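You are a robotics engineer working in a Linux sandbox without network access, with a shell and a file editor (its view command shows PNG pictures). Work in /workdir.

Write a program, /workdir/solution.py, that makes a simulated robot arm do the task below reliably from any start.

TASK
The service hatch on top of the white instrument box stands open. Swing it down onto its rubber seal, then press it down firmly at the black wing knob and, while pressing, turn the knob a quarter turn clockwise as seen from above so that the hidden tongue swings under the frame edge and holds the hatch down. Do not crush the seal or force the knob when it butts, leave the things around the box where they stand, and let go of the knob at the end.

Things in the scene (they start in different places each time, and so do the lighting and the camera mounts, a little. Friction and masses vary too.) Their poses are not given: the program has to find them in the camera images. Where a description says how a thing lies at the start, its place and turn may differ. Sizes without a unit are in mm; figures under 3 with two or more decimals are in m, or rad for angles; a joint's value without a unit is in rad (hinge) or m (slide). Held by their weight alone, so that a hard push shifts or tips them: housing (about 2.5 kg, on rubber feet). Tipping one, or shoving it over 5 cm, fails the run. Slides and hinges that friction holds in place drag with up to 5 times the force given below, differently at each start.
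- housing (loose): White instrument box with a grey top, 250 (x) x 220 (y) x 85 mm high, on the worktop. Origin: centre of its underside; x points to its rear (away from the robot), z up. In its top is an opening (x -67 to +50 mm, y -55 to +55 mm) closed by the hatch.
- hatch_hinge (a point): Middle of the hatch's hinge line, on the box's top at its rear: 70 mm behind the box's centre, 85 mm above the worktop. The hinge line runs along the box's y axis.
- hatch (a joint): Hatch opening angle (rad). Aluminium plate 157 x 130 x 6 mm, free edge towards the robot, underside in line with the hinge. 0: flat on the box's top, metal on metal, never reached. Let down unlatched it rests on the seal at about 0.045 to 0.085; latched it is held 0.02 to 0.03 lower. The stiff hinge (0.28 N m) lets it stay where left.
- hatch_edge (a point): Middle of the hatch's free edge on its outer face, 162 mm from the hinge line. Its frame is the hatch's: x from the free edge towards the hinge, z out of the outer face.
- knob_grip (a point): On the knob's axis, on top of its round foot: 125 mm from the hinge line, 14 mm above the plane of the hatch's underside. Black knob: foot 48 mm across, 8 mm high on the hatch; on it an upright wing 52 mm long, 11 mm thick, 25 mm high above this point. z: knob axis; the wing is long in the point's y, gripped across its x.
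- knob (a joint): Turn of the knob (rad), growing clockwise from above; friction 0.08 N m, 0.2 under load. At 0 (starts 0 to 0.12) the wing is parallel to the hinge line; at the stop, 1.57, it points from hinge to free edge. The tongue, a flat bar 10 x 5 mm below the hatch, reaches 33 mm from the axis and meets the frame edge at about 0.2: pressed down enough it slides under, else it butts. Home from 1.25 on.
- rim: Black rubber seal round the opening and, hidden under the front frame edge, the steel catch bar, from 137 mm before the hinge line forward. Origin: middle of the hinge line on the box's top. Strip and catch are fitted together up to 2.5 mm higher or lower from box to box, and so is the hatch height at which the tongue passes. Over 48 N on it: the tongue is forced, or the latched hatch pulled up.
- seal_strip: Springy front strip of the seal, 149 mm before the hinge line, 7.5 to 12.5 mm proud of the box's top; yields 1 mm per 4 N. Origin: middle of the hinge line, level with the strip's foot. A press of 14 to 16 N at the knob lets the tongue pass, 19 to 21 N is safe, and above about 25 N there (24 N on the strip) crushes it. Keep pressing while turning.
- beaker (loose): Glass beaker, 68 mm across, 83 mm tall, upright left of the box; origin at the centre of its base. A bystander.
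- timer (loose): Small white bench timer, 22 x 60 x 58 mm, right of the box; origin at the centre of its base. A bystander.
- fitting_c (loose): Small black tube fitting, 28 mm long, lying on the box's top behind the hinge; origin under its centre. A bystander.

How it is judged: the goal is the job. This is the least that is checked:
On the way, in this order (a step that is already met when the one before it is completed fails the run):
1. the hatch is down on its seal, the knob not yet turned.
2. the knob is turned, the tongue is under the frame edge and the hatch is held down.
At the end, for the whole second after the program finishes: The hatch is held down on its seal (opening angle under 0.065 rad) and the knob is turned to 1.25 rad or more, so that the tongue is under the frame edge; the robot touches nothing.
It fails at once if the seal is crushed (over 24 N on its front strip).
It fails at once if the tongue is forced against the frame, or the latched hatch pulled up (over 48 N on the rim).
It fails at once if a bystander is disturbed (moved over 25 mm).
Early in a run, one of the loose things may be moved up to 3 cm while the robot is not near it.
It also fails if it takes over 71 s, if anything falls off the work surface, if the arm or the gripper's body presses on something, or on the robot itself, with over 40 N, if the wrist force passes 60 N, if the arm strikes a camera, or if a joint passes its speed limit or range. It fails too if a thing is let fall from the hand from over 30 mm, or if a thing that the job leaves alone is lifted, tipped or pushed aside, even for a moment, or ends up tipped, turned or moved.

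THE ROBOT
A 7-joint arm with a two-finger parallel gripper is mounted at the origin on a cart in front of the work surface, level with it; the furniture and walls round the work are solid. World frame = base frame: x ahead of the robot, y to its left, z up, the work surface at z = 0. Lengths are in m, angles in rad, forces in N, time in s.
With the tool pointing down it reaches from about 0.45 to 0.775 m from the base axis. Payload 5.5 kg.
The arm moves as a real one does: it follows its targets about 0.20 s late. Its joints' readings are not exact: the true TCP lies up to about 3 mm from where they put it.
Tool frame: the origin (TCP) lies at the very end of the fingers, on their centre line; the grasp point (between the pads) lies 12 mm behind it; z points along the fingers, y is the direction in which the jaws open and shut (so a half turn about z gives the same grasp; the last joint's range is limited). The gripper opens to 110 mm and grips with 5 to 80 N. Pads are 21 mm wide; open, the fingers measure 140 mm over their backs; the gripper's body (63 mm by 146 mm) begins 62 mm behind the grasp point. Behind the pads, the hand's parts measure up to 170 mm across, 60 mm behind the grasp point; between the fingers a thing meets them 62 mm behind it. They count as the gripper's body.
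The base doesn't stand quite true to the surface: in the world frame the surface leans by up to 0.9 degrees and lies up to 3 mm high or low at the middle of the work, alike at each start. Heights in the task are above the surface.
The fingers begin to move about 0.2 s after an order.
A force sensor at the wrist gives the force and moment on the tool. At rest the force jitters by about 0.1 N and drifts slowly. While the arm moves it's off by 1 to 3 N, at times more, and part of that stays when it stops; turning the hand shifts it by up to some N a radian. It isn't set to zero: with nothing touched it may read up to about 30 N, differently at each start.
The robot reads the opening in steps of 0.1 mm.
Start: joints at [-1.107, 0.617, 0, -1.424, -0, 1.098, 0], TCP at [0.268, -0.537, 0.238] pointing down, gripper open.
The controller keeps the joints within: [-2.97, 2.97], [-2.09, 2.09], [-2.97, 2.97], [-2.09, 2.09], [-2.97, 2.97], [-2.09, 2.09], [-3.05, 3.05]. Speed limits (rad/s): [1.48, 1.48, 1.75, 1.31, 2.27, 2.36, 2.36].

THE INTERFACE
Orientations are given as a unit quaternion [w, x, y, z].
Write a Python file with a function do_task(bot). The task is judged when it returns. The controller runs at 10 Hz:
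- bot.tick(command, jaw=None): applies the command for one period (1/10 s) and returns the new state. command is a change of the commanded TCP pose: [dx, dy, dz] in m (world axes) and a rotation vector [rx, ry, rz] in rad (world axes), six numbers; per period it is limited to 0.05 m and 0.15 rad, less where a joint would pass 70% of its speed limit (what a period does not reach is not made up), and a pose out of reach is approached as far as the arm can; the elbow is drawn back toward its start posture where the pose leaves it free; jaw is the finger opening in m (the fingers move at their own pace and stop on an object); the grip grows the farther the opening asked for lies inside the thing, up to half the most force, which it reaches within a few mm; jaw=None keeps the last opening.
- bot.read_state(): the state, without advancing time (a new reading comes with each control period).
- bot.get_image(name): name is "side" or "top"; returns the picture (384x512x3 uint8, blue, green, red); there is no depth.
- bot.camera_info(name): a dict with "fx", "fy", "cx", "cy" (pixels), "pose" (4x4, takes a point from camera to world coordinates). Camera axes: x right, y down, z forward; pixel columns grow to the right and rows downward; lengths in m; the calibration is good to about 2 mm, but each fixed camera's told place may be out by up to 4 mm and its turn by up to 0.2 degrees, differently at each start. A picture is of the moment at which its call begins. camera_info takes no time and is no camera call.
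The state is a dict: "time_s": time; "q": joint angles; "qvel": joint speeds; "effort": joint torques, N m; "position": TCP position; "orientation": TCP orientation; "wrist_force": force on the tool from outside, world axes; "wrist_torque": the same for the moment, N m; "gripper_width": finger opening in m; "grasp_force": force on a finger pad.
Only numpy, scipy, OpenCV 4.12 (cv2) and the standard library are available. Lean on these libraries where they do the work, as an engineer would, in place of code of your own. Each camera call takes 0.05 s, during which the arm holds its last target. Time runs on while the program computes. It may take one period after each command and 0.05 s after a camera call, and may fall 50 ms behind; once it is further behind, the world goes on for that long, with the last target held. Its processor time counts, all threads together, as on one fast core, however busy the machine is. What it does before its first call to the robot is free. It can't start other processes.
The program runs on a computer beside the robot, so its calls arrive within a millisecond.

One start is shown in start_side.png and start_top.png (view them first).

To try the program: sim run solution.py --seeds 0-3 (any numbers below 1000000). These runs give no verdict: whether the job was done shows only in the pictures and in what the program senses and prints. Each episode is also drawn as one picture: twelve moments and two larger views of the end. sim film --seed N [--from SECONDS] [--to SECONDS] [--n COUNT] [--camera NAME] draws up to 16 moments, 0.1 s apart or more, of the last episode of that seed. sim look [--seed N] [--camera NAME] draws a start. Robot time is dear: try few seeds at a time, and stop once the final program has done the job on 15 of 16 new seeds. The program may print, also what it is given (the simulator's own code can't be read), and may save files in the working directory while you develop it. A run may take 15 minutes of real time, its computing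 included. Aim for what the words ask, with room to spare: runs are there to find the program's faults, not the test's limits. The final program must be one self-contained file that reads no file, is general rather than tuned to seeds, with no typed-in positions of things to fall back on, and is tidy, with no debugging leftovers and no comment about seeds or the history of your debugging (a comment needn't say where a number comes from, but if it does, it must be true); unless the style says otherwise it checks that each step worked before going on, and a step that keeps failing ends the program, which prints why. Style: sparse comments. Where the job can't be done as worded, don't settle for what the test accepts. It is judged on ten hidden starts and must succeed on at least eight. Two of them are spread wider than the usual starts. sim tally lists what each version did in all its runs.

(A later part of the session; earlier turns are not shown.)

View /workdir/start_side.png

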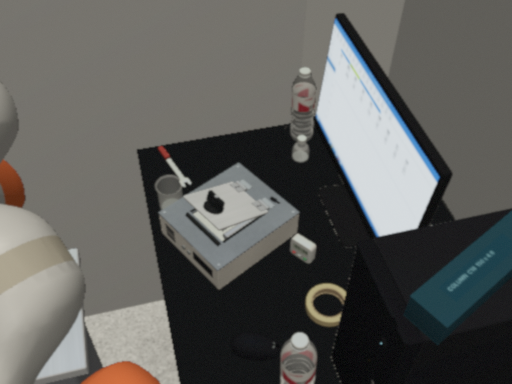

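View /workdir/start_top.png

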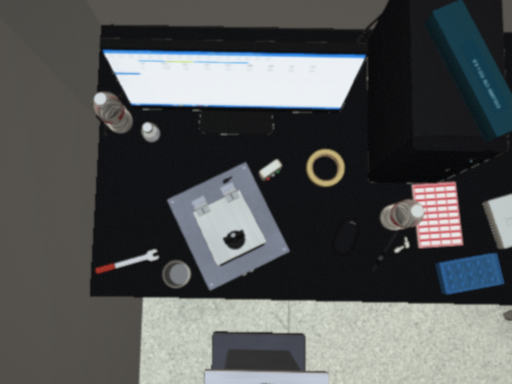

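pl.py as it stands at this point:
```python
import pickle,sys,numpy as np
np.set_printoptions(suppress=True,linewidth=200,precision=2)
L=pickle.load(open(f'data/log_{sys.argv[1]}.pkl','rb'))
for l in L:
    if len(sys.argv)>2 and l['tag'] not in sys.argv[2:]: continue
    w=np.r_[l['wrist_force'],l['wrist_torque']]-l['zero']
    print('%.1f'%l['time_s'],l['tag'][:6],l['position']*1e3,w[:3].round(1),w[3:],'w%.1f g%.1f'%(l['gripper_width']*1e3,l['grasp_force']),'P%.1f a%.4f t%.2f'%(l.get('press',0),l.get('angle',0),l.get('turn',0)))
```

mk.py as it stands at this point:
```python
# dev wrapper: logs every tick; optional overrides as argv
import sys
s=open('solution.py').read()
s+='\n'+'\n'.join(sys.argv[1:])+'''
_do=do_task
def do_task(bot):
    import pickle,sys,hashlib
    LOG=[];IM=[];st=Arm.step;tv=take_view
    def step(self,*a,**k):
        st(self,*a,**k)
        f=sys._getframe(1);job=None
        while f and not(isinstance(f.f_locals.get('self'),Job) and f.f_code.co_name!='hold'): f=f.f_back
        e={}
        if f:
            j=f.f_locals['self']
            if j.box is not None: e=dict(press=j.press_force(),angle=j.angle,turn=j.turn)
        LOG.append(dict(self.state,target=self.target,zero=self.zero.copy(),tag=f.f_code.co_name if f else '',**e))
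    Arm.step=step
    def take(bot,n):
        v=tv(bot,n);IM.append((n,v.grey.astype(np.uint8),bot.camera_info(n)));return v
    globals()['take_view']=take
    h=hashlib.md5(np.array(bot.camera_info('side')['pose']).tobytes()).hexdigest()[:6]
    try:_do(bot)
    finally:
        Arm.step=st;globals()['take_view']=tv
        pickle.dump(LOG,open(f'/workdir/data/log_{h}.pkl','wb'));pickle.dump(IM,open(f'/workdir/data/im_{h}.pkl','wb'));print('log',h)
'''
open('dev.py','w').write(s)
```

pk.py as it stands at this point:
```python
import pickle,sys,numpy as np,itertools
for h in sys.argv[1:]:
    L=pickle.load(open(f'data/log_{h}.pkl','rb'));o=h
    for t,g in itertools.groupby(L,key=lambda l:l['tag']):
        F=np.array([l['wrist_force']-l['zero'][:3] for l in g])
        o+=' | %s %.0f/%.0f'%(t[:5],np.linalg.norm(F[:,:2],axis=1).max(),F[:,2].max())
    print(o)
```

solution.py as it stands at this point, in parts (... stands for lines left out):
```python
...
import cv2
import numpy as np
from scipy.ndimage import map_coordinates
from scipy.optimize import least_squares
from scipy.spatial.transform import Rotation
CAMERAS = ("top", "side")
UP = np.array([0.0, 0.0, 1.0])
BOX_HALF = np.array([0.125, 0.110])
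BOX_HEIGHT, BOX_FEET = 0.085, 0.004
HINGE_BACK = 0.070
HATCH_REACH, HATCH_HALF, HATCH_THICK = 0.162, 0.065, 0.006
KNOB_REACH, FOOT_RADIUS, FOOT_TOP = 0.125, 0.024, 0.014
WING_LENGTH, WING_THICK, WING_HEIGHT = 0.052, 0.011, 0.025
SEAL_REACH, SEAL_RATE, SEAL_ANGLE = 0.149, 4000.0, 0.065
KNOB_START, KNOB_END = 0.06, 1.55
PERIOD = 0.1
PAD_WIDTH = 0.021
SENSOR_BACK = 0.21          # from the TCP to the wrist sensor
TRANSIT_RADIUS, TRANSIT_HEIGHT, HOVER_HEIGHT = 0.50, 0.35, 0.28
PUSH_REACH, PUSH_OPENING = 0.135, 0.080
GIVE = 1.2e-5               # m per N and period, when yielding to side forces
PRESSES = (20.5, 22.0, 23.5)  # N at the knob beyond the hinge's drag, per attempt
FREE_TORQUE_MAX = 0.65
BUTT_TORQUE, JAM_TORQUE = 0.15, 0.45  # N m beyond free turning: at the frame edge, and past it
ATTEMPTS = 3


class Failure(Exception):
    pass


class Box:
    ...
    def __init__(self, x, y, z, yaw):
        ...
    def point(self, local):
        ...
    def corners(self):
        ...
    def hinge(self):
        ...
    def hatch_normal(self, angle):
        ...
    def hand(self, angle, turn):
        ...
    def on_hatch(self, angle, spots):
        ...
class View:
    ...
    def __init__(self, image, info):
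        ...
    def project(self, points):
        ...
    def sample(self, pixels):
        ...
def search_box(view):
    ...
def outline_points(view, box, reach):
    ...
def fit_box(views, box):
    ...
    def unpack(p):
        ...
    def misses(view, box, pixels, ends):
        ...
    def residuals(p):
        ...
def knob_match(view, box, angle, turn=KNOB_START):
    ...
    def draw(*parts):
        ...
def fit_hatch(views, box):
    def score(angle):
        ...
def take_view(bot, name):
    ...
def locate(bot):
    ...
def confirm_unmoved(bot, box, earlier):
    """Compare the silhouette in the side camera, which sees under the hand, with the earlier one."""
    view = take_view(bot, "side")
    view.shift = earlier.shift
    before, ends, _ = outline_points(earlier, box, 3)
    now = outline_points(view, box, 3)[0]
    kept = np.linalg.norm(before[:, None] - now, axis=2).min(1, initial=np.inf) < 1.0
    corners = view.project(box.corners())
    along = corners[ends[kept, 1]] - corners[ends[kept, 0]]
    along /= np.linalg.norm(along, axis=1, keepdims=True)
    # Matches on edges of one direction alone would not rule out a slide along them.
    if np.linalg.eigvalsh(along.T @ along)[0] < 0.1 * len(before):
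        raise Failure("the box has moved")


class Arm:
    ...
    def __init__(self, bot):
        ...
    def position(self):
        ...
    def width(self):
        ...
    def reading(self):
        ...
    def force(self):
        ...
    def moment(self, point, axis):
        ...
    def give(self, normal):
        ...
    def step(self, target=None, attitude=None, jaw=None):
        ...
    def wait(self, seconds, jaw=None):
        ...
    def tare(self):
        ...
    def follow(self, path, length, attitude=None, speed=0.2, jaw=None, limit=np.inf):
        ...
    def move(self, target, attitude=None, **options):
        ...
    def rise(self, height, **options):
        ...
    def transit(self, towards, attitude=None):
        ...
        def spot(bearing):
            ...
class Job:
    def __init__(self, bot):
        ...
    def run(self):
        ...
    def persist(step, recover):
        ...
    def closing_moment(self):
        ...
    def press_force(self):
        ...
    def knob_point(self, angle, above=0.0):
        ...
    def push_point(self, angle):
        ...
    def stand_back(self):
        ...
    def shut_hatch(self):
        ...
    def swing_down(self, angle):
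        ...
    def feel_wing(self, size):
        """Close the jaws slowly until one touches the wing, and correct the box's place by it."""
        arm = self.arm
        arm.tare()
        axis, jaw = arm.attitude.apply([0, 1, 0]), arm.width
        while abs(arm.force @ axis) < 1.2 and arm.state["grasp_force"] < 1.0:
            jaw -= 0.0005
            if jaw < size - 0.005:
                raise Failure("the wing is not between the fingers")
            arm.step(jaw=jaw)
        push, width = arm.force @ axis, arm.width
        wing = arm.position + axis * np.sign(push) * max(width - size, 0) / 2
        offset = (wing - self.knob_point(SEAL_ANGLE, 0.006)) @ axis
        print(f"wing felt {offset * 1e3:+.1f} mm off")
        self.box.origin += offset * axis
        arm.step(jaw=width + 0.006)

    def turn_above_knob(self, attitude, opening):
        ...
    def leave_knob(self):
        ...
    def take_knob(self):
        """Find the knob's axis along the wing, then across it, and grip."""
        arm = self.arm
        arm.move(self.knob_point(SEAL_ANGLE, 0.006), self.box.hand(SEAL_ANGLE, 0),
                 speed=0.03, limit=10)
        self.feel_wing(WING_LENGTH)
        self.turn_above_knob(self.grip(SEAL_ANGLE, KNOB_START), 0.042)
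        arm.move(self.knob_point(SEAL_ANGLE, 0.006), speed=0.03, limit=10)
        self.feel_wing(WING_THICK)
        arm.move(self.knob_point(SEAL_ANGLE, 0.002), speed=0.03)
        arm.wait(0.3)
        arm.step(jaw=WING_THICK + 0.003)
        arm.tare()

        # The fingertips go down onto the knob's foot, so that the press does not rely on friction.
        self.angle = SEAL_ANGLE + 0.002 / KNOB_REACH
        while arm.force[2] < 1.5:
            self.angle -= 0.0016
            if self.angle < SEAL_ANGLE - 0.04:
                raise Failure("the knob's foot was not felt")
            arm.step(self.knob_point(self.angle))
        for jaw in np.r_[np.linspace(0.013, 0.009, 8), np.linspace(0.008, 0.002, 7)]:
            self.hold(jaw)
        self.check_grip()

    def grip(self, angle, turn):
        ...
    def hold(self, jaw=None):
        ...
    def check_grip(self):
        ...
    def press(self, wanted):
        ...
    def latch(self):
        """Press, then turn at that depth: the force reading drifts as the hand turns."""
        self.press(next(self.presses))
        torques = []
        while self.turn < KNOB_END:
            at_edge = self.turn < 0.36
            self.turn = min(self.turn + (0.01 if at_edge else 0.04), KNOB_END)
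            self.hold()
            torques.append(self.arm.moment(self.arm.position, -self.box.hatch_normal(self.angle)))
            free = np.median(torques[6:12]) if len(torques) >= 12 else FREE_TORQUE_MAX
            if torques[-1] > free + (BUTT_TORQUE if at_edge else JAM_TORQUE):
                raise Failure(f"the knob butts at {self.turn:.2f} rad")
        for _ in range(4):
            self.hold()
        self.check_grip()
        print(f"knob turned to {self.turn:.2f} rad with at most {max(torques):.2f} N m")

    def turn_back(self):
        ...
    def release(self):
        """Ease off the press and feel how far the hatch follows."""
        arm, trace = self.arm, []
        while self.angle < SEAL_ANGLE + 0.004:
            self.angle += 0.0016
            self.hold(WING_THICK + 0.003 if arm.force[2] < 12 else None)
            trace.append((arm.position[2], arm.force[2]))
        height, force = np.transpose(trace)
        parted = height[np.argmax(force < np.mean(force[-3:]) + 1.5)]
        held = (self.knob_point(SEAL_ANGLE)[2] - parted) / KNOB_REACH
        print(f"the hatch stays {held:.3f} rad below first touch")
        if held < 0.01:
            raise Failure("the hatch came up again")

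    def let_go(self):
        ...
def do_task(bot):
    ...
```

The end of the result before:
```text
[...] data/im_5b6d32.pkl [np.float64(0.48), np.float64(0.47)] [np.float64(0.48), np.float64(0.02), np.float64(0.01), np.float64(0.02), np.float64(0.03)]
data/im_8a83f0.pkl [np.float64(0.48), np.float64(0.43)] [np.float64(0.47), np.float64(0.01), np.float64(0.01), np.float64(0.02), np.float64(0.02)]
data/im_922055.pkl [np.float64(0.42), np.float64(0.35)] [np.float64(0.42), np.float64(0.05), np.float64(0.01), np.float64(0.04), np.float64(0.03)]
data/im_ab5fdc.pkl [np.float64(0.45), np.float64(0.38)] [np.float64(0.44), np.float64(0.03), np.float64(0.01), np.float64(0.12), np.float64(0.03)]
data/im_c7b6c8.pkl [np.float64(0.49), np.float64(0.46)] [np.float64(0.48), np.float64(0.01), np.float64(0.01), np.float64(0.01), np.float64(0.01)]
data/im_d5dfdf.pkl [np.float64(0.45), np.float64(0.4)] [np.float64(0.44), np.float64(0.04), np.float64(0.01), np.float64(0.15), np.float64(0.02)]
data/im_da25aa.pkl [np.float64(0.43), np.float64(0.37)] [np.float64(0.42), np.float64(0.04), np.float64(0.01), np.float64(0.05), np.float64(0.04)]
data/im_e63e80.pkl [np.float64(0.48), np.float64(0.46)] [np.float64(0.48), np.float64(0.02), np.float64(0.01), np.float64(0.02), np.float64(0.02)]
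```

```bash
cd /workdir; python3 pl.py 2fcde0 take_knob latch turn_back press | awk '$1>33 && $1<48.5'; echo; python3 pl.py 8a83f0 latch | awk 'NR>28'; echo; python3 pl.py 5b6d32 latch | awk 'NR>28 && NR%2'
```

```text
33.1 take_k [453.41  63.68 112.45] [ 0.4  0.1 -0.1] [ 0.   -0.02 -0.02] w26.7 g0.0 P-6.2 a0.0650 t0.06
33.2 take_k [453.4   63.68 112.44] [ 0.4  0.5 -0.4] [ 0.   -0.01 -0.02] w16.0 g0.0 P-6.6 a0.0650 t0.06
33.3 take_k [453.39  63.68 112.43] [ 0.2  0.5 -0.2] [ 0.   -0.01 -0.02] w14.3 g0.0 P-6.7 a0.0650 t0.06
33.4 take_k [453.38  63.68 112.43] [ 0.3  0.2 -0.3] [ 0.   -0.01 -0.  ] w14.0 g0.0 P-6.5 a0.0650 t0.06
33.5 take_k [453.39  63.68 112.43] [ 0.3  0.4 -0.3] [ 0.   -0.02 -0.01] w14.0 g0.0 P-6.7 a0.0650 t0.06
33.6 take_k [453.39  63.68 112.43] [ 0.2  0.3 -0.1] [ 0.01 -0.02 -0.01] w14.0 g0.0 P-6.5 a0.0650 t0.06
33.7 take_k [453.39  63.68 112.43] [ 0.1  0.4 -0.5] [ 0.01 -0.01 -0.02] w14.0 g0.0 P-7.1 a0.0650 t0.06
33.8 take_k [453.39  63.68 112.43] [ 0.2  0.5 -0.3] [ 0.01 -0.02 -0.03] w14.0 g0.0 P-6.8 a0.0650 t0.06
33.9 take_k [453.4   63.68 112.42] [ 0.  -0.1 -0. ] [-0.01  0.01  0.  ] w14.0 g0.0 P-6.6 a0.0794 t0.06
34.0 take_k [453.48  63.68 112.33] [-0.2  0.3  0.3] [0.   0.   0.01] w14.0 g0.0 P-6.9 a0.0778 t0.06
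34.1 take_k [453.53  63.68 112.18] [0.1 0.1 0.2] [ 0.    0.01 -0.01] w14.0 g0.0 P-6.3 a0.0762 t0.06
34.2 take_k [453.53  63.68 112.  ] [ 0.2 -0.1  0.3] [-0.    0.    0.01] w14.0 g0.0 P-6.2 a0.0746 t0.06
34.3 take_k [453.5   63.67 111.81] [ 0.5  0.1 -0.2] [-0.01 -0.   -0.  ] w14.0 g0.0 P-5.9 a0.0730 t0.06
34.4 take_k [453.47  63.68 111.61] [0.4 0.2 0. ] [-0.   -0.   -0.01] w14.0 g0.0 P-6.0 a0.0714 t0.06
34.5 take_k [453.44  63.68 111.41] [0.1 0.2 0.3] [-0. -0. -0.] w14.0 g0.0 P-6.3 a0.0698 t0.06
34.6 take_k [453.4   63.68 111.21] [0.2 0.1 0.3] [-0.    0.    0.01] w14.0 g0.0 P-6.1 a0.0682 t0.06
34.7 take_k [453.37  63.68 111.02] [ 0.2 -0.   0.1] [-0.01  0.   -0.  ] w14.0 g0.0 P-6.3 a0.0666 t0.06
34.8 take_k [453.33  63.68 110.82] [-0.1 -0.  -0.2] [-0.02  0.01  0.  ] w14.0 g0.0 P-7.1 a0.0650 t0.06
34.9 take_k [453.3   63.69 110.62] [-0.1  0.1 -0.1] [-0.01  0.01  0.02] w14.0 g0.0 P-7.0 a0.0634 t0.06
35.0 take_k [453.26  63.68 110.42] [-0.1 -0.1 -0.1] [-0.02  0.01  0.02] w14.0 g0.0 P-6.8 a0.0618 t0.06
35.1 take_k [453.22  63.69 110.22] [-0.2 -0.4  0.1] [-0.01 -0.    0.01] w14.0 g0.0 P-7.0 a0.0602 t0.06
35.2 take_k [453.19  63.69 110.03] [-0.2 -0.1 -0. ] [-0.01  0.01  0.02] w14.0 g0.0 P-7.0 a0.0586 t0.06
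35.3 take_k [453.15  63.69 109.83] [-0.5 -0.   0. ] [-0.01  0.01  0.01] w14.0 g0.0 P-7.5 a0.0570 t0.06
35.4 take_k [453.12  63.69 109.63] [-0.2 -0.  -0.4] [-0.    0.    0.01] w14.0 g0.0 P-7.6 a0.0554 t0.06
35.5 take_k [453.08  63.69 109.43] [ 0.1 -0.  -0.3] [-0.02 -0.01  0.01] w14.0 g0.0 P-6.9 a0.0538 t0.06
35.6 take_k [453.05  63.69 109.23] [ 0.  -0.  -0.5] [-0.01 -0.    0.01] w14.0 g0.0 P-7.2 a0.0522 t0.06
35.7 take_k [453.03  63.69 109.05] [-0.3 -0.3  1.5] [-0.05  0.    0.01] w14.0 g0.9 P-6.0 a0.0506 t0.06
35.8 take_k [453.04  63.69 108.92] [-0.8 -0.6  6.3] [-0.13  0.2   0.  ] w14.0 g3.3 P-1.1 a0.0490 t0.06
35.9 take_k [453.05  63.68 108.81] [-1.9 -0.7 11.7] [-0.2   0.51 -0.  ] w14.0 g5.9 P4.5 a0.0490 t0.06
36.0 take_k [452.95  63.66 108.72] [-3.  -0.9 12.3] [-0.23  0.79  0.01] w14.0 g6.3 P5.3 a0.0490 t0.06
36.1 take_k [452.78  63.69 108.66] [-3.8 -0.1 12.5] [-0.1   1.08  0.03] w13.2 g9.1 P6.3 a0.0490 t0.06
36.2 take_k [452.93  63.68 108.67] [-1.7 -0.4 11.1] [-0.13  0.69  0.07] w12.7 g10.9 P5.9 a0.0490 t0.06
36.3 take_k [453.09  63.66 108.68] [ 1.7 -1.   8.7] [-0.19  0.03  0.09] w12.2 g11.2 P4.5 a0.0490 t0.06
36.4 take_k [453.26  63.66 108.7 ] [ 3.7 -1.1  7.2] [-0.18 -0.34  0.11] w11.7 g13.0 P3.9 a0.0490 t0.06
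36.5 take_k [453.26  63.68 108.69] [ 3.8 -0.8  7. ] [-0.07 -0.36  0.11] w11.3 g23.8 P3.7 a0.0490 t0.06
36.6 take_k [453.27  63.68 108.69] [ 3.8 -0.3  6.9] [-0.03 -0.31  0.11] w11.0 g37.9 P4.0 a0.0490 t0.06
36.7 take_k [453.27  63.66 108.68] [ 3.3 -0.3  7.4] [-0.02 -0.23  0.09] w11.0 g40.6 P4.2 a0.0490 t0.06
36.8 take_k [453.26  63.66 108.68] [ 2.9 -0.2  7.8] [ 0.   -0.13  0.09] w11.0 g40.6 P4.7 a0.0490 t0.06
36.9 take_k [453.27  63.66 108.68] [ 2.6 -0.1  7.8] [ 0.01 -0.05  0.09] w11.0 g40.6 P4.7 a0.0490 t0.06
37.0 take_k [453.28  63.66 108.67] [ 2.2 -0.2  8.4] [0.02 0.02 0.08] w11.0 g40.6 P5.1 a0.0490 t0.06
37.1 take_k [453.29  63.66 108.67] [ 2.  -0.1  8.6] [0.03 0.08 0.09] w11.0 g40.6 P5.5 a0.0490 t0.06
37.2 take_k [453.3   63.66 108.67] [ 1.9 -0.2  8.7] [0.04 0.12 0.09] w11.0 g40.6 P5.6 a0.0490 t0.06
37.3 take_k [453.3   63.66 108.67] [ 1.5 -0.3  8.7] [0.03 0.16 0.08] w11.0 g40.6 P5.3 a0.0490 t0.06
37.4 press [453.34  63.66 108.65] [1.6 0.1 9.3] [0.05 0.19 0.09] w11.0 g40.7 P6.2 a0.0470 t0.06
37.5 press [453.33  63.65 108.57] [ 1.1 -0.4 10.4] [0.01 0.24 0.1 ] w11.0 g40.8 P6.7 a0.0450 t0.06
37.6 press [453.31  63.64 108.39] [ 1.1 -0.2 11.3] [-0.01  0.3   0.09] w11.0 g41.0 P8.0 a0.0430 t0.06
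37.7 press [453.28  63.64 108.19] [ 0.8 -0.4 12.8] [-0.01  0.36  0.09] w11.0 g41.1 P9.5 a0.0410 t0.06
37.8 press [453.25  63.64 107.96] [ 0.5 -0.7 13.3] [-0.02  0.44  0.09] w11.0 g41.3 P10.0 a0.0390 t0.06
37.9 press [453.22  63.65 107.73] [ 0.5 -0.6 14.6] [-0.01  0.5   0.09] w11.0 g41.4 P11.8 a0.0370 t0.06
38.0 press [453.19  63.64 107.51] [ 0.4 -0.6 15.8] [0.   0.57 0.08] w11.0 g41.6 P13.4 a0.0352 t0.06
38.1 press [453.16  63.64 107.28] [ 0.2 -0.4 17.1] [0.01 0.61 0.08] w11.0 g41.8 P14.5 a0.0337 t0.06
38.2 press [453.13  63.64 107.09] [-0.2 -0.4 17.5] [0.01 0.66 0.08] w11.0 g41.9 P14.7 a0.0324 t0.06
38.3 press [453.11  63.64 106.91] [ 0.1 -0.2 18.4] [0.01 0.7  0.08] w11.0 g42.1 P16.3 a0.0312 t0.06
38.4 press [453.09  63.64 106.76] [-0.3 -0.4 19.3] [0.02 0.74 0.08] w11.0 g42.2 P16.9 a0.0303 t0.06
38.5 press [453.06  63.64 106.63] [-0.6 -0.1 20.1] [0.04 0.76 0.08] w11.0 g42.3 P17.2 a0.0295 t0.06
38.6 press [453.05  63.63 106.53] [-0.6 -0.2 20.1] [0.04 0.8  0.08] w11.0 g42.4 P17.5 a0.0288 t0.06
38.7 press [453.03  63.64 106.44] [-0.6 -0.2 20.9] [0.04 0.79 0.08] w11.0 g42.4 P18.3 a0.0282 t0.06
38.8 press [453.02  63.63 106.36] [-0.5 -0.1 21. ] [0.04 0.77 0.08] w11.0 g42.5 P18.4 a0.0277 t0.06
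38.9 press [453.01  63.63 106.29] [-0.5 -0.3 21.3] [0.05 0.78 0.08] w11.0 g42.6 P18.8 a0.0273 t0.06
39.0 press [452.99  63.63 106.23] [-0.5 -0.  21.6] [0.05 0.78 0.08] w11.0 g42.6 P19.1 a0.0269 t0.06
39.1 press [452.98  63.64 106.19] [-0.6  0.2 21.7] [0.05 0.77 0.09] w11.0 g42.7 P18.9 a0.0266 t0.06
39.2 press [452.97  63.63 106.15] [-0.7 -0.1 22.1] [0.05 0.77 0.08] w11.0 g42.7 P19.2 a0.0263 t0.06
39.3 press [452.96  63.64 106.11] [-0.5 -0.1 22.2] [0.05 0.74 0.09] w11.0 g42.8 P19.4 a0.0260 t0.06
39.4 press [452.95  63.64 106.07] [-0.4 -0.1 22.1] [0.04 0.73 0.09] w11.0 g42.8 P19.4 a0.0258 t0.06
39.5 press [452.95  63.64 106.04] [-0.2 -0.1 22.4] [0.04 0.72 0.09] w11.0 g42.9 P19.9 a0.0255 t0.06
39.6 press [452.94  63.63 106.02] [-0.5 -0.3 22.3] [0.04 0.72 0.1 ] w11.0 g42.9 P19.2 a0.0254 t0.06
39.7 press [452.94  63.63 106.  ] [-0.7 -0.2 22.6] [0.04 0.7  0.09] w11.0 g42.9 P19.1 a0.0251 t0.06
39.8 press [452.93  63.63 105.97] [-0.2 -0.1 22.6] [0.05 0.69 0.1 ] w11.0 g42.9 P19.8 a0.0248 t0.06
39.9 press [452.92  63.63 105.95] [ 0.  -0.2 22.8] [0.04 0.69 0.09] w11.0 g42.9 P20.5 a0.0247 t0.06
40.0 press [452.91  63.64 105.93] [ 0.1 -0.3 22.9] [0.05 0.66 0.09] w11.0 g42.9 P20.5 a0.0247 t0.06
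40.1 press [452.91  63.64 105.91] [ 0.  -0.2 22.8] [0.05 0.64 0.1 ] w11.0 g42.9 P20.1 a0.0247 t0.06
40.2 press [452.91  63.63 105.91] [ 0.  -0.1 22.8] [0.05 0.64 0.1 ] w11.0 g42.9 P20.2 a0.0246 t0.06
40.3 latch [452.9   63.64 105.9 ] [-0.  -0.  22.8] [0.07 0.64 0.1 ] w11.0 g43.1 P20.0 a0.0246 t0.07
40.4 latch [452.9   63.65 105.9 ] [-0.1  0.2 22.4] [0.12 0.63 0.12] w11.0 g43.1 P19.3 a0.0246 t0.08
40.5 latch [452.89  63.64 105.9 ] [-0.1 -0.1 22.9] [0.11 0.61 0.12] w11.0 g43.1 P19.7 a0.0246 t0.09
40.6 latch [452.9   63.65 105.9 ] [ 0.5  0.2 22.9] [0.11 0.58 0.11] w11.0 g43.1 P20.6 a0.0246 t0.10
40.7 latch [452.9   63.64 105.9 ] [ 0.4 -0.2 22.8] [0.1  0.55 0.11] w11.0 g43.1 P20.2 a0.0246 t0.11
40.8 latch [452.89  63.65 105.9 ] [ 0.8  0.1 22.2] [0.08 0.54 0.11] w11.0 g43.1 P20.2 a0.0246 t0.12
40.9 latch [452.9   63.64 105.9 ] [ 0.7  0.1 22.4] [0.09 0.54 0.12] w11.0 g43.1 P20.1 a0.0246 t0.13
41.0 latch [452.89  63.64 105.9 ] [ 0.9 -0.2 22.6] [0.07 0.55 0.12] w11.0 g43.1 P20.8 a0.0246 t0.14
41.1 latch [452.89  63.63 105.9 ] [ 0.4  0.3 22.3] [0.06 0.56 0.13] w11.0 g43.2 P19.7 a0.0246 t0.15
41.2 latch [452.89  63.63 105.9 ] [ 0.6 -0.  22.3] [0.04 0.56 0.14] w11.0 g43.2 P20.2 a0.0246 t0.16
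41.3 latch [452.89  63.63 105.9 ] [ 0.5 -0.3 22.6] [0.05 0.55 0.14] w11.0 g43.2 P20.1 a0.0246 t0.17
41.4 latch [452.89  63.63 105.9 ] [ 0.6 -0.  22.7] [0.05 0.54 0.14] w11.0 g43.2 P20.3 a0.0246 t0.18
41.5 latch [452.9   63.63 105.9 ] [ 0.4 -0.3 22. ] [0.05 0.53 0.15] w11.0 g43.2 P19.3 a0.0246 t0.19
41.6 latch [452.9   63.63 105.91] [ 0.5 -0.  22.7] [0.05 0.52 0.16] w11.0 g43.2 P19.9 a0.0246 t0.20
41.7 latch [452.91  63.63 105.91] [ 0.7 -0.5 22.9] [0.05 0.52 0.15] w11.0 g43.2 P20.6 a0.0246 t0.21
41.8 latch [452.91  63.63 105.91] [ 0.8  0.1 23.1] [0.06 0.5  0.15] w11.0 g43.2 P20.7 a0.0246 t0.22
41.9 latch [452.92  63.62 105.91] [ 0.8  0.2 22.5] [0.05 0.49 0.16] w11.0 g43.2 P20.1 a0.0246 t0.23
42.0 latch [452.92  63.62 105.91] [ 0.4 -0.2 22.5] [0.03 0.49 0.18] w11.0 g43.2 P19.3 a0.0246 t0.24
42.1 latch [452.93  63.62 105.91] [ 0.4 -0.3 22.7] [0.04 0.47 0.16] w11.0 g43.2 P19.3 a0.0246 t0.25
42.2 latch [452.93  63.62 105.91] [ 0.9 -0.2 22.7] [0.03 0.47 0.17] w11.0 g43.2 P20.2 a0.0246 t0.26
42.3 latch [452.93  63.62 105.91] [ 0.8  0.  22.1] [0.02 0.45 0.19] w11.0 g43.2 P19.3 a0.0246 t0.27
42.4 latch [452.94  63.62 105.91] [ 1.2 -0.1 22.6] [0.02 0.43 0.19] w11.0 g43.2 P20.4 a0.0246 t0.28
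42.5 latch [452.94  63.61 105.91] [ 0.7 -0.4 22.4] [0.02 0.43 0.18] w11.0 g43.2 P19.3 a0.0246 t0.29
42.6 latch [452.94  63.61 105.91] [ 0.9 -0.3 21.9] [0.01 0.42 0.19] w11.0 g43.2 P19.1 a0.0246 t0.30
42.7 latch [452.95  63.61 105.91] [ 1.3 -0.6 22.5] [-0.    0.42  0.19] w11.0 g43.2 P20.3 a0.0246 t0.31
42.8 latch [452.96  63.61 105.91] [ 1.2 -0.2 22.2] [-0.    0.4   0.19] w11.0 g43.2 P19.8 a0.0246 t0.32
42.9 latch [452.96  63.6  105.91] [ 0.8 -0.5 22.4] [0.02 0.41 0.2 ] w11.0 g43.2 P19.3 a0.0246 t0.33
43.0 latch [452.97  63.6  105.91] [ 0.6 -0.1 22.7] [0.02 0.43 0.21] w11.0 g43.2 P19.5 a0.0246 t0.34
43.1 latch [452.97  63.6  105.91] [ 0.7 -0.1 22.7] [0.03 0.42 0.21] w11.0 g43.2 P19.4 a0.0246 t0.35
43.2 latch [452.98  63.59 105.91] [ 0.6  0.1 22.4] [0.03 0.41 0.21] w11.0 g43.2 P18.9 a0.0246 t0.36
43.3 latch [452.98  63.59 105.91] [ 0.8  0.1 22.6] [0.02 0.4  0.23] w11.0 g43.2 P19.3 a0.0246 t0.40
43.4 latch [452.99  63.58 105.91] [ 1.8  0.  22.5] [-0.    0.36  0.23] w11.0 g43.2 P20.8 a0.0246 t0.44
43.5 latch [453.    63.58 105.91] [ 1.4 -0.7 22.9] [-0.03  0.33  0.24] w11.0 g43.2 P20.4 a0.0246 t0.48
43.6 latch [453.02  63.57 105.92] [ 1.3 -0.5 22.1] [-0.09  0.3   0.26] w11.0 g43.2 P18.9 a0.0246 t0.52
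43.7 latch [453.04  63.56 105.91] [ 1.2  0.1 22.6] [-0.12  0.29  0.29] w11.0 g43.2 P19.2 a0.0246 t0.56
43.8 latch [453.05  63.55 105.92] [ 1.3 -0.2 22.4] [-0.15  0.28  0.3 ] w11.0 g43.2 P19.1 a0.0246 t0.60
43.9 latch [453.07  63.54 105.92] [ 0.7 -0.5 22.7] [-0.21  0.24  0.32] w11.0 g43.2 P18.1 a0.0246 t0.64
44.0 latch [453.09  63.53 105.92] [ 1.2 -1.7 23.3] [-0.26  0.23  0.34] w11.0 g43.1 P19.5 a0.0246 t0.68
44.1 latch [453.1   63.51 105.92] [ 1.9 -1.1 22.9] [-0.31  0.19  0.36] w11.0 g43.1 P20.0 a0.0246 t0.72
44.2 latch [453.11  63.49 105.92] [ 1.9 -1.7 23.4] [-0.32  0.18  0.38] w11.0 g43.0 P20.4 a0.0246 t0.76
44.3 latch [453.13  63.48 105.92] [ 1.5 -0.6 22.2] [-0.35  0.15  0.39] w11.0 g42.9 P18.3 a0.0246 t0.80
44.4 latch [453.14  63.46 105.92] [ 1.  -1.2 22.8] [-0.37  0.15  0.42] w11.0 g42.9 P17.9 a0.0246 t0.84
44.5 latch [453.16  63.44 105.93] [ 1.2 -0.9 23.1] [-0.4   0.15  0.42] w11.0 g42.8 P18.4 a0.0246 t0.88
44.6 latch [453.18  63.42 105.93] [ 1.5 -1.2 23.2] [-0.42  0.15  0.44] w11.0 g42.7 P19.1 a0.0246 t0.92
44.7 latch [453.19  63.41 105.93] [ 1.2 -1.7 22.5] [-0.44  0.13  0.46] w11.0 g42.6 P17.9 a0.0246 t0.96
44.8 latch [453.2   63.38 105.93] [ 1.9 -1.4 22.9] [-0.49  0.12  0.48] w11.0 g42.5 P19.4 a0.0246 t1.00
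44.9 latch [453.21  63.36 105.93] [ 1.2 -1.7 23.5] [-0.52  0.12  0.49] w11.0 g42.4 P18.8 a0.0246 t1.04
45.0 latch [453.22  63.34 105.93] [ 0.6 -1.8 23.6] [-0.55  0.12  0.51] w11.0 g42.3 P17.7 a0.0246 t1.08
45.1 latch [453.23  63.32 105.93] [ 1.1 -1.4 23.4] [-0.57  0.13  0.53] w11.0 g42.2 P18.4 a0.0246 t1.12
45.2 latch [453.24  63.3  105.93] [ 1.1 -1.6 23.5] [-0.59  0.11  0.53] w11.0 g42.0 P18.5 a0.0246 t1.16
45.3 latch [453.24  63.27 105.93] [ 1.5 -1.7 23.2] [-0.63  0.11  0.55] w11.0 g41.9 P18.8 a0.0246 t1.20
45.4 latch [453.25  63.25 105.93] [ 1.1 -1.9 22.8] [-0.64  0.12  0.57] w11.0 g41.8 P17.8 a0.0246 t1.24
45.5 latch [453.26  63.23 105.93] [ 1.2 -1.3 23.4] [-0.65  0.13  0.58] w11.0 g41.6 P18.5 a0.0246 t1.28
45.6 latch [453.27  63.21 105.93] [ 0.6 -1.5 24.2] [-0.69  0.13  0.59] w11.0 g41.5 P18.4 a0.0246 t1.32
45.7 latch [453.27  63.18 105.93] [ 1.1 -1.2 24.5] [-0.73  0.15  0.61] w11.0 g41.3 P19.5 a0.0246 t1.36
45.8 turn_b [453.27  63.16 105.93] [ 0.3 -1.9 24.7] [-0.78  0.16  0.61] w11.0 g41.2 P18.5 a0.0246 t1.32
45.9 turn_b [453.3   63.14 105.93] [ 1.5 -1.6 24. ] [-0.7   0.07  0.57] w11.0 g42.5 P19.2 a0.0246 t1.29
46.0 turn_b [453.25  63.13 105.92] [ 0.5 -0.6 24.3] [-0.65  0.19  0.42] w10.9 g43.9 P18.7 a0.0246 t1.25
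46.1 turn_b [453.25  63.14 105.92] [ 0.4 -0.7 24.1] [-0.52  0.2   0.42] w10.9 g44.0 P18.5 a0.0246 t1.21
46.2 turn_b [453.25  63.15 105.92] [ 0.7 -0.1 24.3] [-0.43  0.21  0.42] w10.9 g44.1 P19.2 a0.0246 t1.17
46.3 turn_b [453.24  63.16 105.92] [ 0.4 -0.7 24.1] [-0.33  0.2   0.39] w10.9 g44.2 P18.5 a0.0246 t1.14
46.4 turn_b [453.24  63.17 105.92] [ 0.2 -0.3 24.1] [-0.28  0.21  0.37] w10.9 g44.2 P18.2 a0.0246 t1.10
46.5 turn_b [453.24  63.18 105.92] [ 0.7  0.  24.3] [-0.17  0.2   0.37] w10.9 g44.3 P19.3 a0.0246 t1.06
46.6 turn_b [453.23  63.2  105.92] [ 0.7  0.9 23.4] [-0.09  0.21  0.34] w10.9 g44.4 P18.3 a0.0246 t1.03
46.7 turn_b [453.23  63.21 105.92] [ 0.5  0.9 23. ] [-0.04  0.22  0.33] w10.9 g44.4 P17.7 a0.0246 t0.99
46.8 turn_b [453.22  63.23 105.91] [ 0.5  0.6 23.1] [0.02 0.23 0.32] w10.9 g44.5 P17.9 a0.0246 t0.95
46.9 turn_b [453.22  63.25 105.91] [ 0.8  0.8 22.6] [0.05 0.24 0.31] w10.9 g44.5 P18.0 a0.0246 t0.91
47.0 turn_b [453.21  63.27 105.91] [ 0.9  0.7 23.1] [0.1  0.26 0.29] w10.9 g44.5 P18.9 a0.0246 t0.88
47.1 turn_b [453.21  63.29 105.91] [ 0.2  1.2 23.1] [0.15 0.28 0.28] w10.9 g44.6 P17.9 a0.0246 t0.84
47.2 turn_b [453.2   63.3  105.91] [ 0.   1.2 23. ] [0.18 0.3  0.26] w10.9 g44.6 P17.6 a0.0246 t0.80
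47.3 turn_b [453.19  63.32 105.91] [ 0.5  1.1 22.6] [0.21 0.32 0.24] w10.9 g44.6 P18.1 a0.0246 t0.77
47.4 turn_b [453.18  63.34 105.9 ] [ 0.3  2.1 22.4] [0.23 0.34 0.22] w10.9 g44.6 P17.7 a0.0246 t0.73
47.5 turn_b [453.17  63.36 105.9 ] [-0.   2.2 22.6] [0.25 0.36 0.2 ] w10.9 g44.6 P17.5 a0.0246 t0.69
47.6 turn_b [453.17  63.38 105.9 ] [-0.1  1.9 23. ] [0.28 0.36 0.19] w10.9 g44.2 P17.8 a0.0246 t0.65
47.7 turn_b [453.15  63.4  105.9 ] [ 0.4  1.5 22.6] [0.28 0.38 0.16] w10.9 g44.2 P18.6 a0.0246 t0.62
47.8 turn_b [453.15  63.42 105.9 ] [ 0.8  1.6 22.2] [0.28 0.39 0.17] w10.9 g44.2 P18.9 a0.0246 t0.58
47.9 turn_b [453.13  63.44 105.9 ] [ 0.4  1.5 22.7] [0.28 0.43 0.15] w10.9 g44.2 P19.0 a0.0246 t0.54
48.0 turn_b [453.12  63.46 105.9 ] [ 0.8  1.6 22.9] [0.3  0.47 0.12] w10.9 g44.2 P20.2 a0.0246 t0.51
48.1 turn_b [453.09  63.47 105.89] [-0.1  2.5 22.6] [0.29 0.54 0.12] w10.9 g44.2 P18.8 a0.0246 t0.47
48.2 turn_b [453.07  63.48 105.89] [-0.2  1.5 23.6] [0.29 0.61 0.09] w10.9 g44.2 P20.3 a0.0246 t0.43
48.3 turn_b [453.06  63.5  105.89] [-1.4  0.7 23.3] [0.27 0.64 0.07] w10.9 g43.7 P18.0 a0.0246 t0.39
48.4 turn_b [453.05  63.52 105.88] [-0.9  1.1 23.5] [0.27 0.66 0.05] w10.9 g43.7 P19.2 a0.0246 t0.36

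44.4 latch [522.19  73.01 105.68] [ 0.4 -0.7 19. ] [-0.02  0.23  0.21] w10.9 g41.5 P18.5 a0.0259 t0.35
44.5 latch [522.19  73.   105.68] [ 0.5 -0.1 19. ] [0.   0.22 0.21] w10.9 g41.5 P18.4 a0.0259 t0.36
44.6 latch [522.19  72.99 105.68] [ 0.7 -0.  19.6] [0.03 0.23 0.22] w10.9 g41.5 P19.4 a0.0259 t0.40
44.7 latch [522.2   72.99 105.68] [ 1.5 -0.  19.4] [0.02 0.2  0.21] w10.9 g41.5 P20.4 a0.0259 t0.44
44.8 latch [522.2   72.99 105.68] [ 1.4 -0.3 19.2] [-0.    0.17  0.22] w10.9 g41.5 P20.0 a0.0259 t0.48
44.9 latch [522.21  72.98 105.68] [ 0.3  0.2 19.8] [-0.03  0.18  0.23] w10.9 g41.5 P18.3 a0.0259 t0.52
45.0 latch [522.22  72.97 105.68] [ 0.5  0.1 18.9] [-0.05  0.18  0.23] w10.9 g41.5 P17.9 a0.0259 t0.56
45.1 latch [522.23  72.96 105.68] [ 0.6 -0.8 19.7] [-0.09  0.13  0.23] w10.9 g41.5 P18.7 a0.0259 t0.60
45.2 latch [522.24  72.96 105.69] [ 0.3 -0.1 19.9] [-0.11  0.14  0.25] w10.9 g41.5 P18.3 a0.0259 t0.64
45.3 latch [522.25  72.95 105.69] [ 1.  -0.8 20.3] [-0.15  0.12  0.25] w10.9 g41.4 P19.8 a0.0259 t0.68
45.4 latch [522.26  72.93 105.69] [ 1.6 -0.8 19.6] [-0.18  0.09  0.24] w10.9 g41.4 P20.0 a0.0259 t0.72
45.5 latch [522.27  72.93 105.69] [ 0.6 -0.6 19.9] [-0.2   0.07  0.26] w10.9 g41.4 P18.2 a0.0259 t0.76
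45.6 latch [522.27  72.91 105.7 ] [ 0.8 -0.5 19.8] [-0.21  0.08  0.26] w10.9 g41.4 P18.5 a0.0259 t0.80
45.7 latch [522.28  72.9  105.7 ] [ 1.1 -1.6 20.4] [-0.25  0.06  0.27] w10.9 g41.3 P19.6 a0.0259 t0.84
45.8 latch [522.29  72.89 105.7 ] [ 0.4 -0.6 20. ] [-0.25  0.06  0.28] w10.9 g41.3 P17.8 a0.0259 t0.88
45.9 latch [522.3   72.88 105.7 ] [ 0.2 -0.7 20. ] [-0.29  0.06  0.27] w10.9 g41.2 P17.3 a0.0259 t0.92
46.0 latch [522.3   72.86 105.7 ] [ 1.1 -0.6 20. ] [-0.3   0.03  0.29] w10.9 g41.2 P18.7 a0.0259 t0.96
46.1 latch [522.31  72.85 105.7 ] [ 0.6 -0.4 20.1] [-0.33  0.04  0.3 ] w10.9 g41.1 P18.0 a0.0259 t1.00
46.2 latch [522.31  72.83 105.7 ] [ 1.1 -0.5 20.5] [-0.33 -0.    0.33] w10.9 g41.0 P18.8 a0.0259 t1.04
46.3 latch [522.32  72.82 105.71] [ 1.4 -1.4 19.8] [-0.38  0.01  0.33] w10.9 g41.0 P19.1 a0.0259 t1.08
46.4 latch [522.32  72.81 105.71] [ 0.9 -0.8 20.3] [-0.4   0.    0.34] w10.9 g40.9 P18.4 a0.0259 t1.12
46.5 latch [522.33  72.8  105.71] [-0.  -0.5 20.3] [-0.4   0.    0.36] w10.9 g40.8 P16.6 a0.0259 t1.16
46.6 latch [522.34  72.79 105.71] [ 0.5 -0.7 19.8] [-0.41  0.04  0.37] w10.9 g41.6 P17.5 a0.0259 t1.20
46.7 latch [522.34  72.77 105.71] [ 0.4 -0.8 20.3] [-0.44  0.01  0.39] w10.9 g41.5 P17.6 a0.0259 t1.24
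46.8 latch [522.34  72.76 105.71] [ 1.1 -0.9 20.2] [-0.47 -0.02  0.41] w10.9 g41.4 P18.4 a0.0259 t1.28
46.9 latch [522.34  72.75 105.71] [ 1.  -1.  19.9] [-0.5  -0.03  0.42] w10.9 g41.3 P17.9 a0.0259 t1.32
47.0 latch [522.34  72.74 105.71] [ 0.3 -1.7 19.4] [-0.53 -0.    0.42] w10.9 g41.2 P16.5 a0.0259 t1.36
47.1 latch [522.35  72.72 105.71] [-0.1 -0.9 19.9] [-0.52  0.01  0.45] w10.9 g41.1 P16.2 a0.0259 t1.40
47.2 latch [522.34  72.71 105.71] [-0.3 -0.8 19.5] [-0.55  0.01  0.46] w10.9 g40.9 P15.4 a0.0259 t1.44
47.3 latch [522.34  72.69 105.71] [ 0.7 -0.7 19.9] [-0.55 -0.01  0.49] w10.9 g40.7 P17.4 a0.0259 t1.48
47.4 latch [522.34  72.68 105.71] [ 0.6 -0.1 20.4] [-0.57 -0.02  0.5 ] w10.9 g40.5 P17.5 a0.0259 t1.52
47.5 latch [522.34  72.67 105.71] [-0.  -0.8 20.5] [-0.6  -0.03  0.51] w10.9 g40.4 P16.5 a0.0259 t1.55
47.6 latch [522.33  72.66 105.7 ] [ 0.1 -1.3 20. ] [-0.64 -0.05  0.52] w10.9 g40.2 P16.3 a0.0259 t1.55
47.7 latch [522.36  72.64 105.7 ] [ 1.1 -1.4 19.7] [-0.67 -0.14  0.54] w10.9 g41.2 P17.0 a0.0259 t1.55
47.8 latch [522.36  72.63 105.69] [ 1.  -1.  19.1] [-0.63 -0.16  0.55] w10.9 g41.1 P16.0 a0.0259 t1.55
47.9 latch [522.35  72.63 105.69] [ 0.9 -0.8 19. ] [-0.59 -0.15  0.53] w10.9 g41.1 P15.8 a0.0259 t1.55

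47.1 latch [519.25 110.97 104.59] [ 0.1  0.  25.9] [-0.03  0.14  0.3 ] w10.9 g41.4 P19.0 a0.0228 t0.35
47.3 latch [519.25 110.97 104.59] [ 0.9 -0.1 27.1] [-0.03  0.11  0.31] w10.9 g41.4 P21.2 a0.0228 t0.40
47.5 latch [519.25 110.96 104.59] [ 1.  -0.5 25.9] [-0.06  0.09  0.32] w10.9 g41.3 P20.2 a0.0228 t0.48
47.7 latch [519.24 110.94 104.59] [ 1.2 -0.5 26.3] [-0.13  0.11  0.33] w10.9 g42.5 P21.0 a0.0228 t0.56
47.9 latch [519.25 110.93 104.59] [-0.6 -0.8 27.2] [-0.19  0.14  0.33] w10.9 g42.3 P19.1 a0.0228 t0.64
48.1 latch [519.25 110.92 104.6 ] [ 0.4 -1.  27. ] [-0.21  0.11  0.34] w10.9 g42.1 P20.4 a0.0228 t0.72
48.3 latch [519.25 110.9  104.6 ] [ 0.1  0.1 26.1] [-0.22  0.08  0.35] w10.9 g41.8 P18.1 a0.0228 t0.80
48.5 latch [519.26 110.89 104.61] [ 1.2 -1.1 26.8] [-0.27  0.06  0.36] w10.9 g41.6 P21.0 a0.0228 t0.88
48.7 latch [519.26 110.88 104.61] [ 0.8 -0.3 26.8] [-0.31  0.05  0.36] w10.9 g41.3 P19.7 a0.0228 t0.96
48.9 latch [519.27 110.87 104.61] [-0.3 -1.5 26.8] [-0.34  0.05  0.38] w10.9 g41.1 P18.6 a0.0228 t1.04
49.1 latch [519.26 110.85 104.61] [ 0.4 -1.2 27.4] [-0.34  0.07  0.37] w10.9 g41.3 P20.1 a0.0228 t1.12
49.3 latch [519.26 110.84 104.62] [ 0.6 -0.9 27.1] [-0.35  0.06  0.38] w10.9 g41.1 P19.9 a0.0228 t1.20
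49.5 latch [519.26 110.83 104.62] [-0.4 -0.8 26.7] [-0.39  0.05  0.39] w10.9 g41.0 P17.6 a0.0228 t1.28
49.7 latch [519.26 110.81 104.62] [ 1.1 -0.3 27.3] [-0.44  0.04  0.39] w10.9 g40.8 P20.1 a0.0228 t1.36
49.9 latch [519.26 110.81 104.62] [ 0.7 -1.  27.3] [-0.46  0.06  0.39] w10.9 g41.2 P19.9 a0.0228 t1.44
50.1 latch [519.26 110.8  104.62] [ 0.6 -1.6 27.8] [-0.48  0.07  0.39] w10.9 g41.1 P20.9 a0.0228 t1.52
50.3 latch [519.27 110.78 104.63] [ 0.9 -0.1 27.9] [-0.5   0.09  0.39] w10.9 g41.0 P20.3 a0.0228 t1.55
50.5 latch [519.29 110.76 104.62] [ 0.9 -0.3 27.5] [-0.5  -0.01  0.39] w10.9 g40.9 P19.3 a0.0228 t1.55
```

```bash
cd /workdir; python3 - <<'E'
s=open('solution.py').read()
def rep(a,b):
    global s
    assert a in s,a
    s=s.replace(a,b)
rep('''            free = np.median(torques[6:12]) if len(torques) >= 12 else FREE_TORQUE_MAX
            if torques[-1] > free + (BUTT_TORQUE if at_edge else JAM_TORQUE):
''','''            rise = torques[-1] - torques[-5] if len(torques) >= 10 else 0.0
            if rise > (BUTT_RISE if at_edge else JAM_RISE) or torques[-1] > TORQUE_LIMIT:
''')
rep("FREE_TORQUE_MAX = 0.65\nBUTT_TORQUE, JAM_TORQUE = 0.15, 0.45  # N m beyond free turning: at the frame edge, and past it\n",
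"BUTT_RISE, JAM_RISE = 0.13, 0.25  # N m within four periods: at the frame edge, and past it\nTORQUE_LIMIT = 1.3\n")
rep('"""Press, then turn at that depth: the force reading drifts as the hand turns."""','''"""The sensor drifts as the hand turns, so hold the depth and heed sudden torque rises."""''')
rep("jaw -= 0.0005","jaw -= 0.001 if jaw > size + 0.016 else 0.0005")
rep("self.knob_point(SEAL_ANGLE, 0.002), speed","self.knob_point(SEAL_ANGLE, 0.001), speed")
rep("SEAL_ANGLE + 0.002 / KNOB_REACH","SEAL_ANGLE + 0.001 / KNOB_REACH")
rep('''        while self.angle < SEAL_ANGLE + 0.004:
''','''        eased = max(arm.force[2] - 12, 12)
        while self.angle < SEAL_ANGLE:
''')
rep("if arm.force[2] < 12 else","if arm.force[2] < eased else")
rep("< 0.1 * len(before)","< 0.2 * len(before)")
open('solution.py','w').write(s)
E
python3 mk.py; sim run dev.py --seeds 6,10,11 | tee r2.log; python3 pk.py $(awk '/ log /{print $2}' r2.log);  python3 mk.py "PRESSES=(6,20.5,22)"; sim run dev.py --seeds 12
```

```text
seed 6: ran (49.08 s, 0.28 s of it while the program computed)
  peaks (forces smoothed over 0.04 s; joint_speed as a share of its limit): {'wrist_N': 25.2, 'joint_speed': 0.37}
  printed:
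    box at [0.512 0.063 0.001], yaw -0.03, hatch at 0.34 (outline [0.97 0.9 ], knob 0.96)
    on the seal +1.9 mm from the expected height, hinge drag 0.84 N m
    wing felt -1.5 mm off
    wing felt +4.9 mm off
    pressing with 20.3 N beyond the drag, 5.1 mm below first touch
    knob turned to 1.55 rad with at most 0.63 N m
    the hatch stays 0.030 rad below first touch
    the hatch is latched
    log 2fcde0
seed 10: ran (49.24 s, 0.24 s of it while the program computed)
  peaks (forces smoothed over 0.04 s; joint_speed as a share of its limit): {'wrist_N': 27.59, 'joint_speed': 0.37}
  printed:
    box at [0.541 0.054 0.001], yaw 0.01, hatch at 0.53 (outline [0.98 0.79], knob 0.97)
    on the seal +0.1 mm from the expected height, hinge drag 0.74 N m
    wing felt -4.7 mm off
    wing felt +3.3 mm off
    pressing with 20.4 N beyond the drag, 5.1 mm below first touch
    knob turned to 1.55 rad with at most 0.99 N m
    the hatch stays 0.027 rad below first touch
    the hatch is latched
    log ae27f4
seed 11: ran (52.68 s, 0.28 s of it while the program computed)
  peaks (forces smoothed over 0.04 s; joint_speed as a share of its limit): {'wrist_N': 23.28, 'joint_speed': 0.37}
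  printed:
    box at [0.556 0.067 0.001], yaw -0.31, hatch at 0.56 (outline [0.98 0.88], knob 0.96)
    on the seal +2.1 mm from the expected height, hinge drag 0.61 N m
    wing felt -0.7 mm off
    wing felt +0.5 mm off
    pressing with 20.1 N beyond the drag, 5.1 mm below first touch
    knob turned to 1.55 rad with at most 0.30 N m
    the hatch stays 0.030 rad below first touch
    the hatch is latched
    log c31de2
seed 6 drawn, picture: /workdir/pics/film_27_6.png
seed 10 drawn, picture: /workdir/pics/film_27_10.png
seed 11 drawn, picture: /workdir/pics/film_27_11.png
3 run
2fcde0 | shut_ 3/3 | swing 2/13 | take_ 1/-0 | feel_ 5/1 | turn_ 7/1 | take_ 1/1 | feel_ 3/2 | take_ 5/12 | press 2/22 | latch 3/25 | relea 4/23 | let_g 1/-0 |  1/-0
ae27f4 | shut_ 2/2 | swing 3/12 | take_ 0/0 | feel_ 4/1 | turn_ 5/1 | take_ 1/1 | feel_ 5/3 | take_ 6/8 | press 1/27 | latch 2/28 | relea 6/26 | let_g 1/0 |  1/0
c31de2 | shut_ 3/2 | swing 4/11 | take_ 1/0 | feel_ 4/1 | turn_ 4/2 | take_ 1/1 | feel_ 4/3 | take_ 4/11 | press 1/22 | latch 2/24 | relea 4/22 | let_g 1/1 |  1/0
seed 12: ran (56.25 s, 0.55 s of it while the program computed)
  peaks (forces smoothed over 0.04 s; joint_speed as a share of its limit): {'wrist_N': 29.49, 'joint_speed': 0.37}
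  printed:
    box at [0.55  0.108 0.001], yaw -0.09, hatch at 0.49 (outline [0.99 0.84], knob 0.95)
    on the seal -0.5 mm from the expected height, hinge drag 0.91 N m
    wing felt -2.7 mm off
    wing felt +2.5 mm off
    pressing with 5.2 N beyond the drag, 2.3 mm below first touch
    latch: the knob butts at 0.25 rad; trying again
    pressing with 20.7 N beyond the drag, 5.4 mm below first touch
    knob turned to 1.55 rad with at most 0.12 N m
    the hatch stays 0.028 rad below first touch
    the hatch is latched
    log d0ad79
seed 12 drawn, picture: /workdir/pics/film_28_12.png
1 run
```

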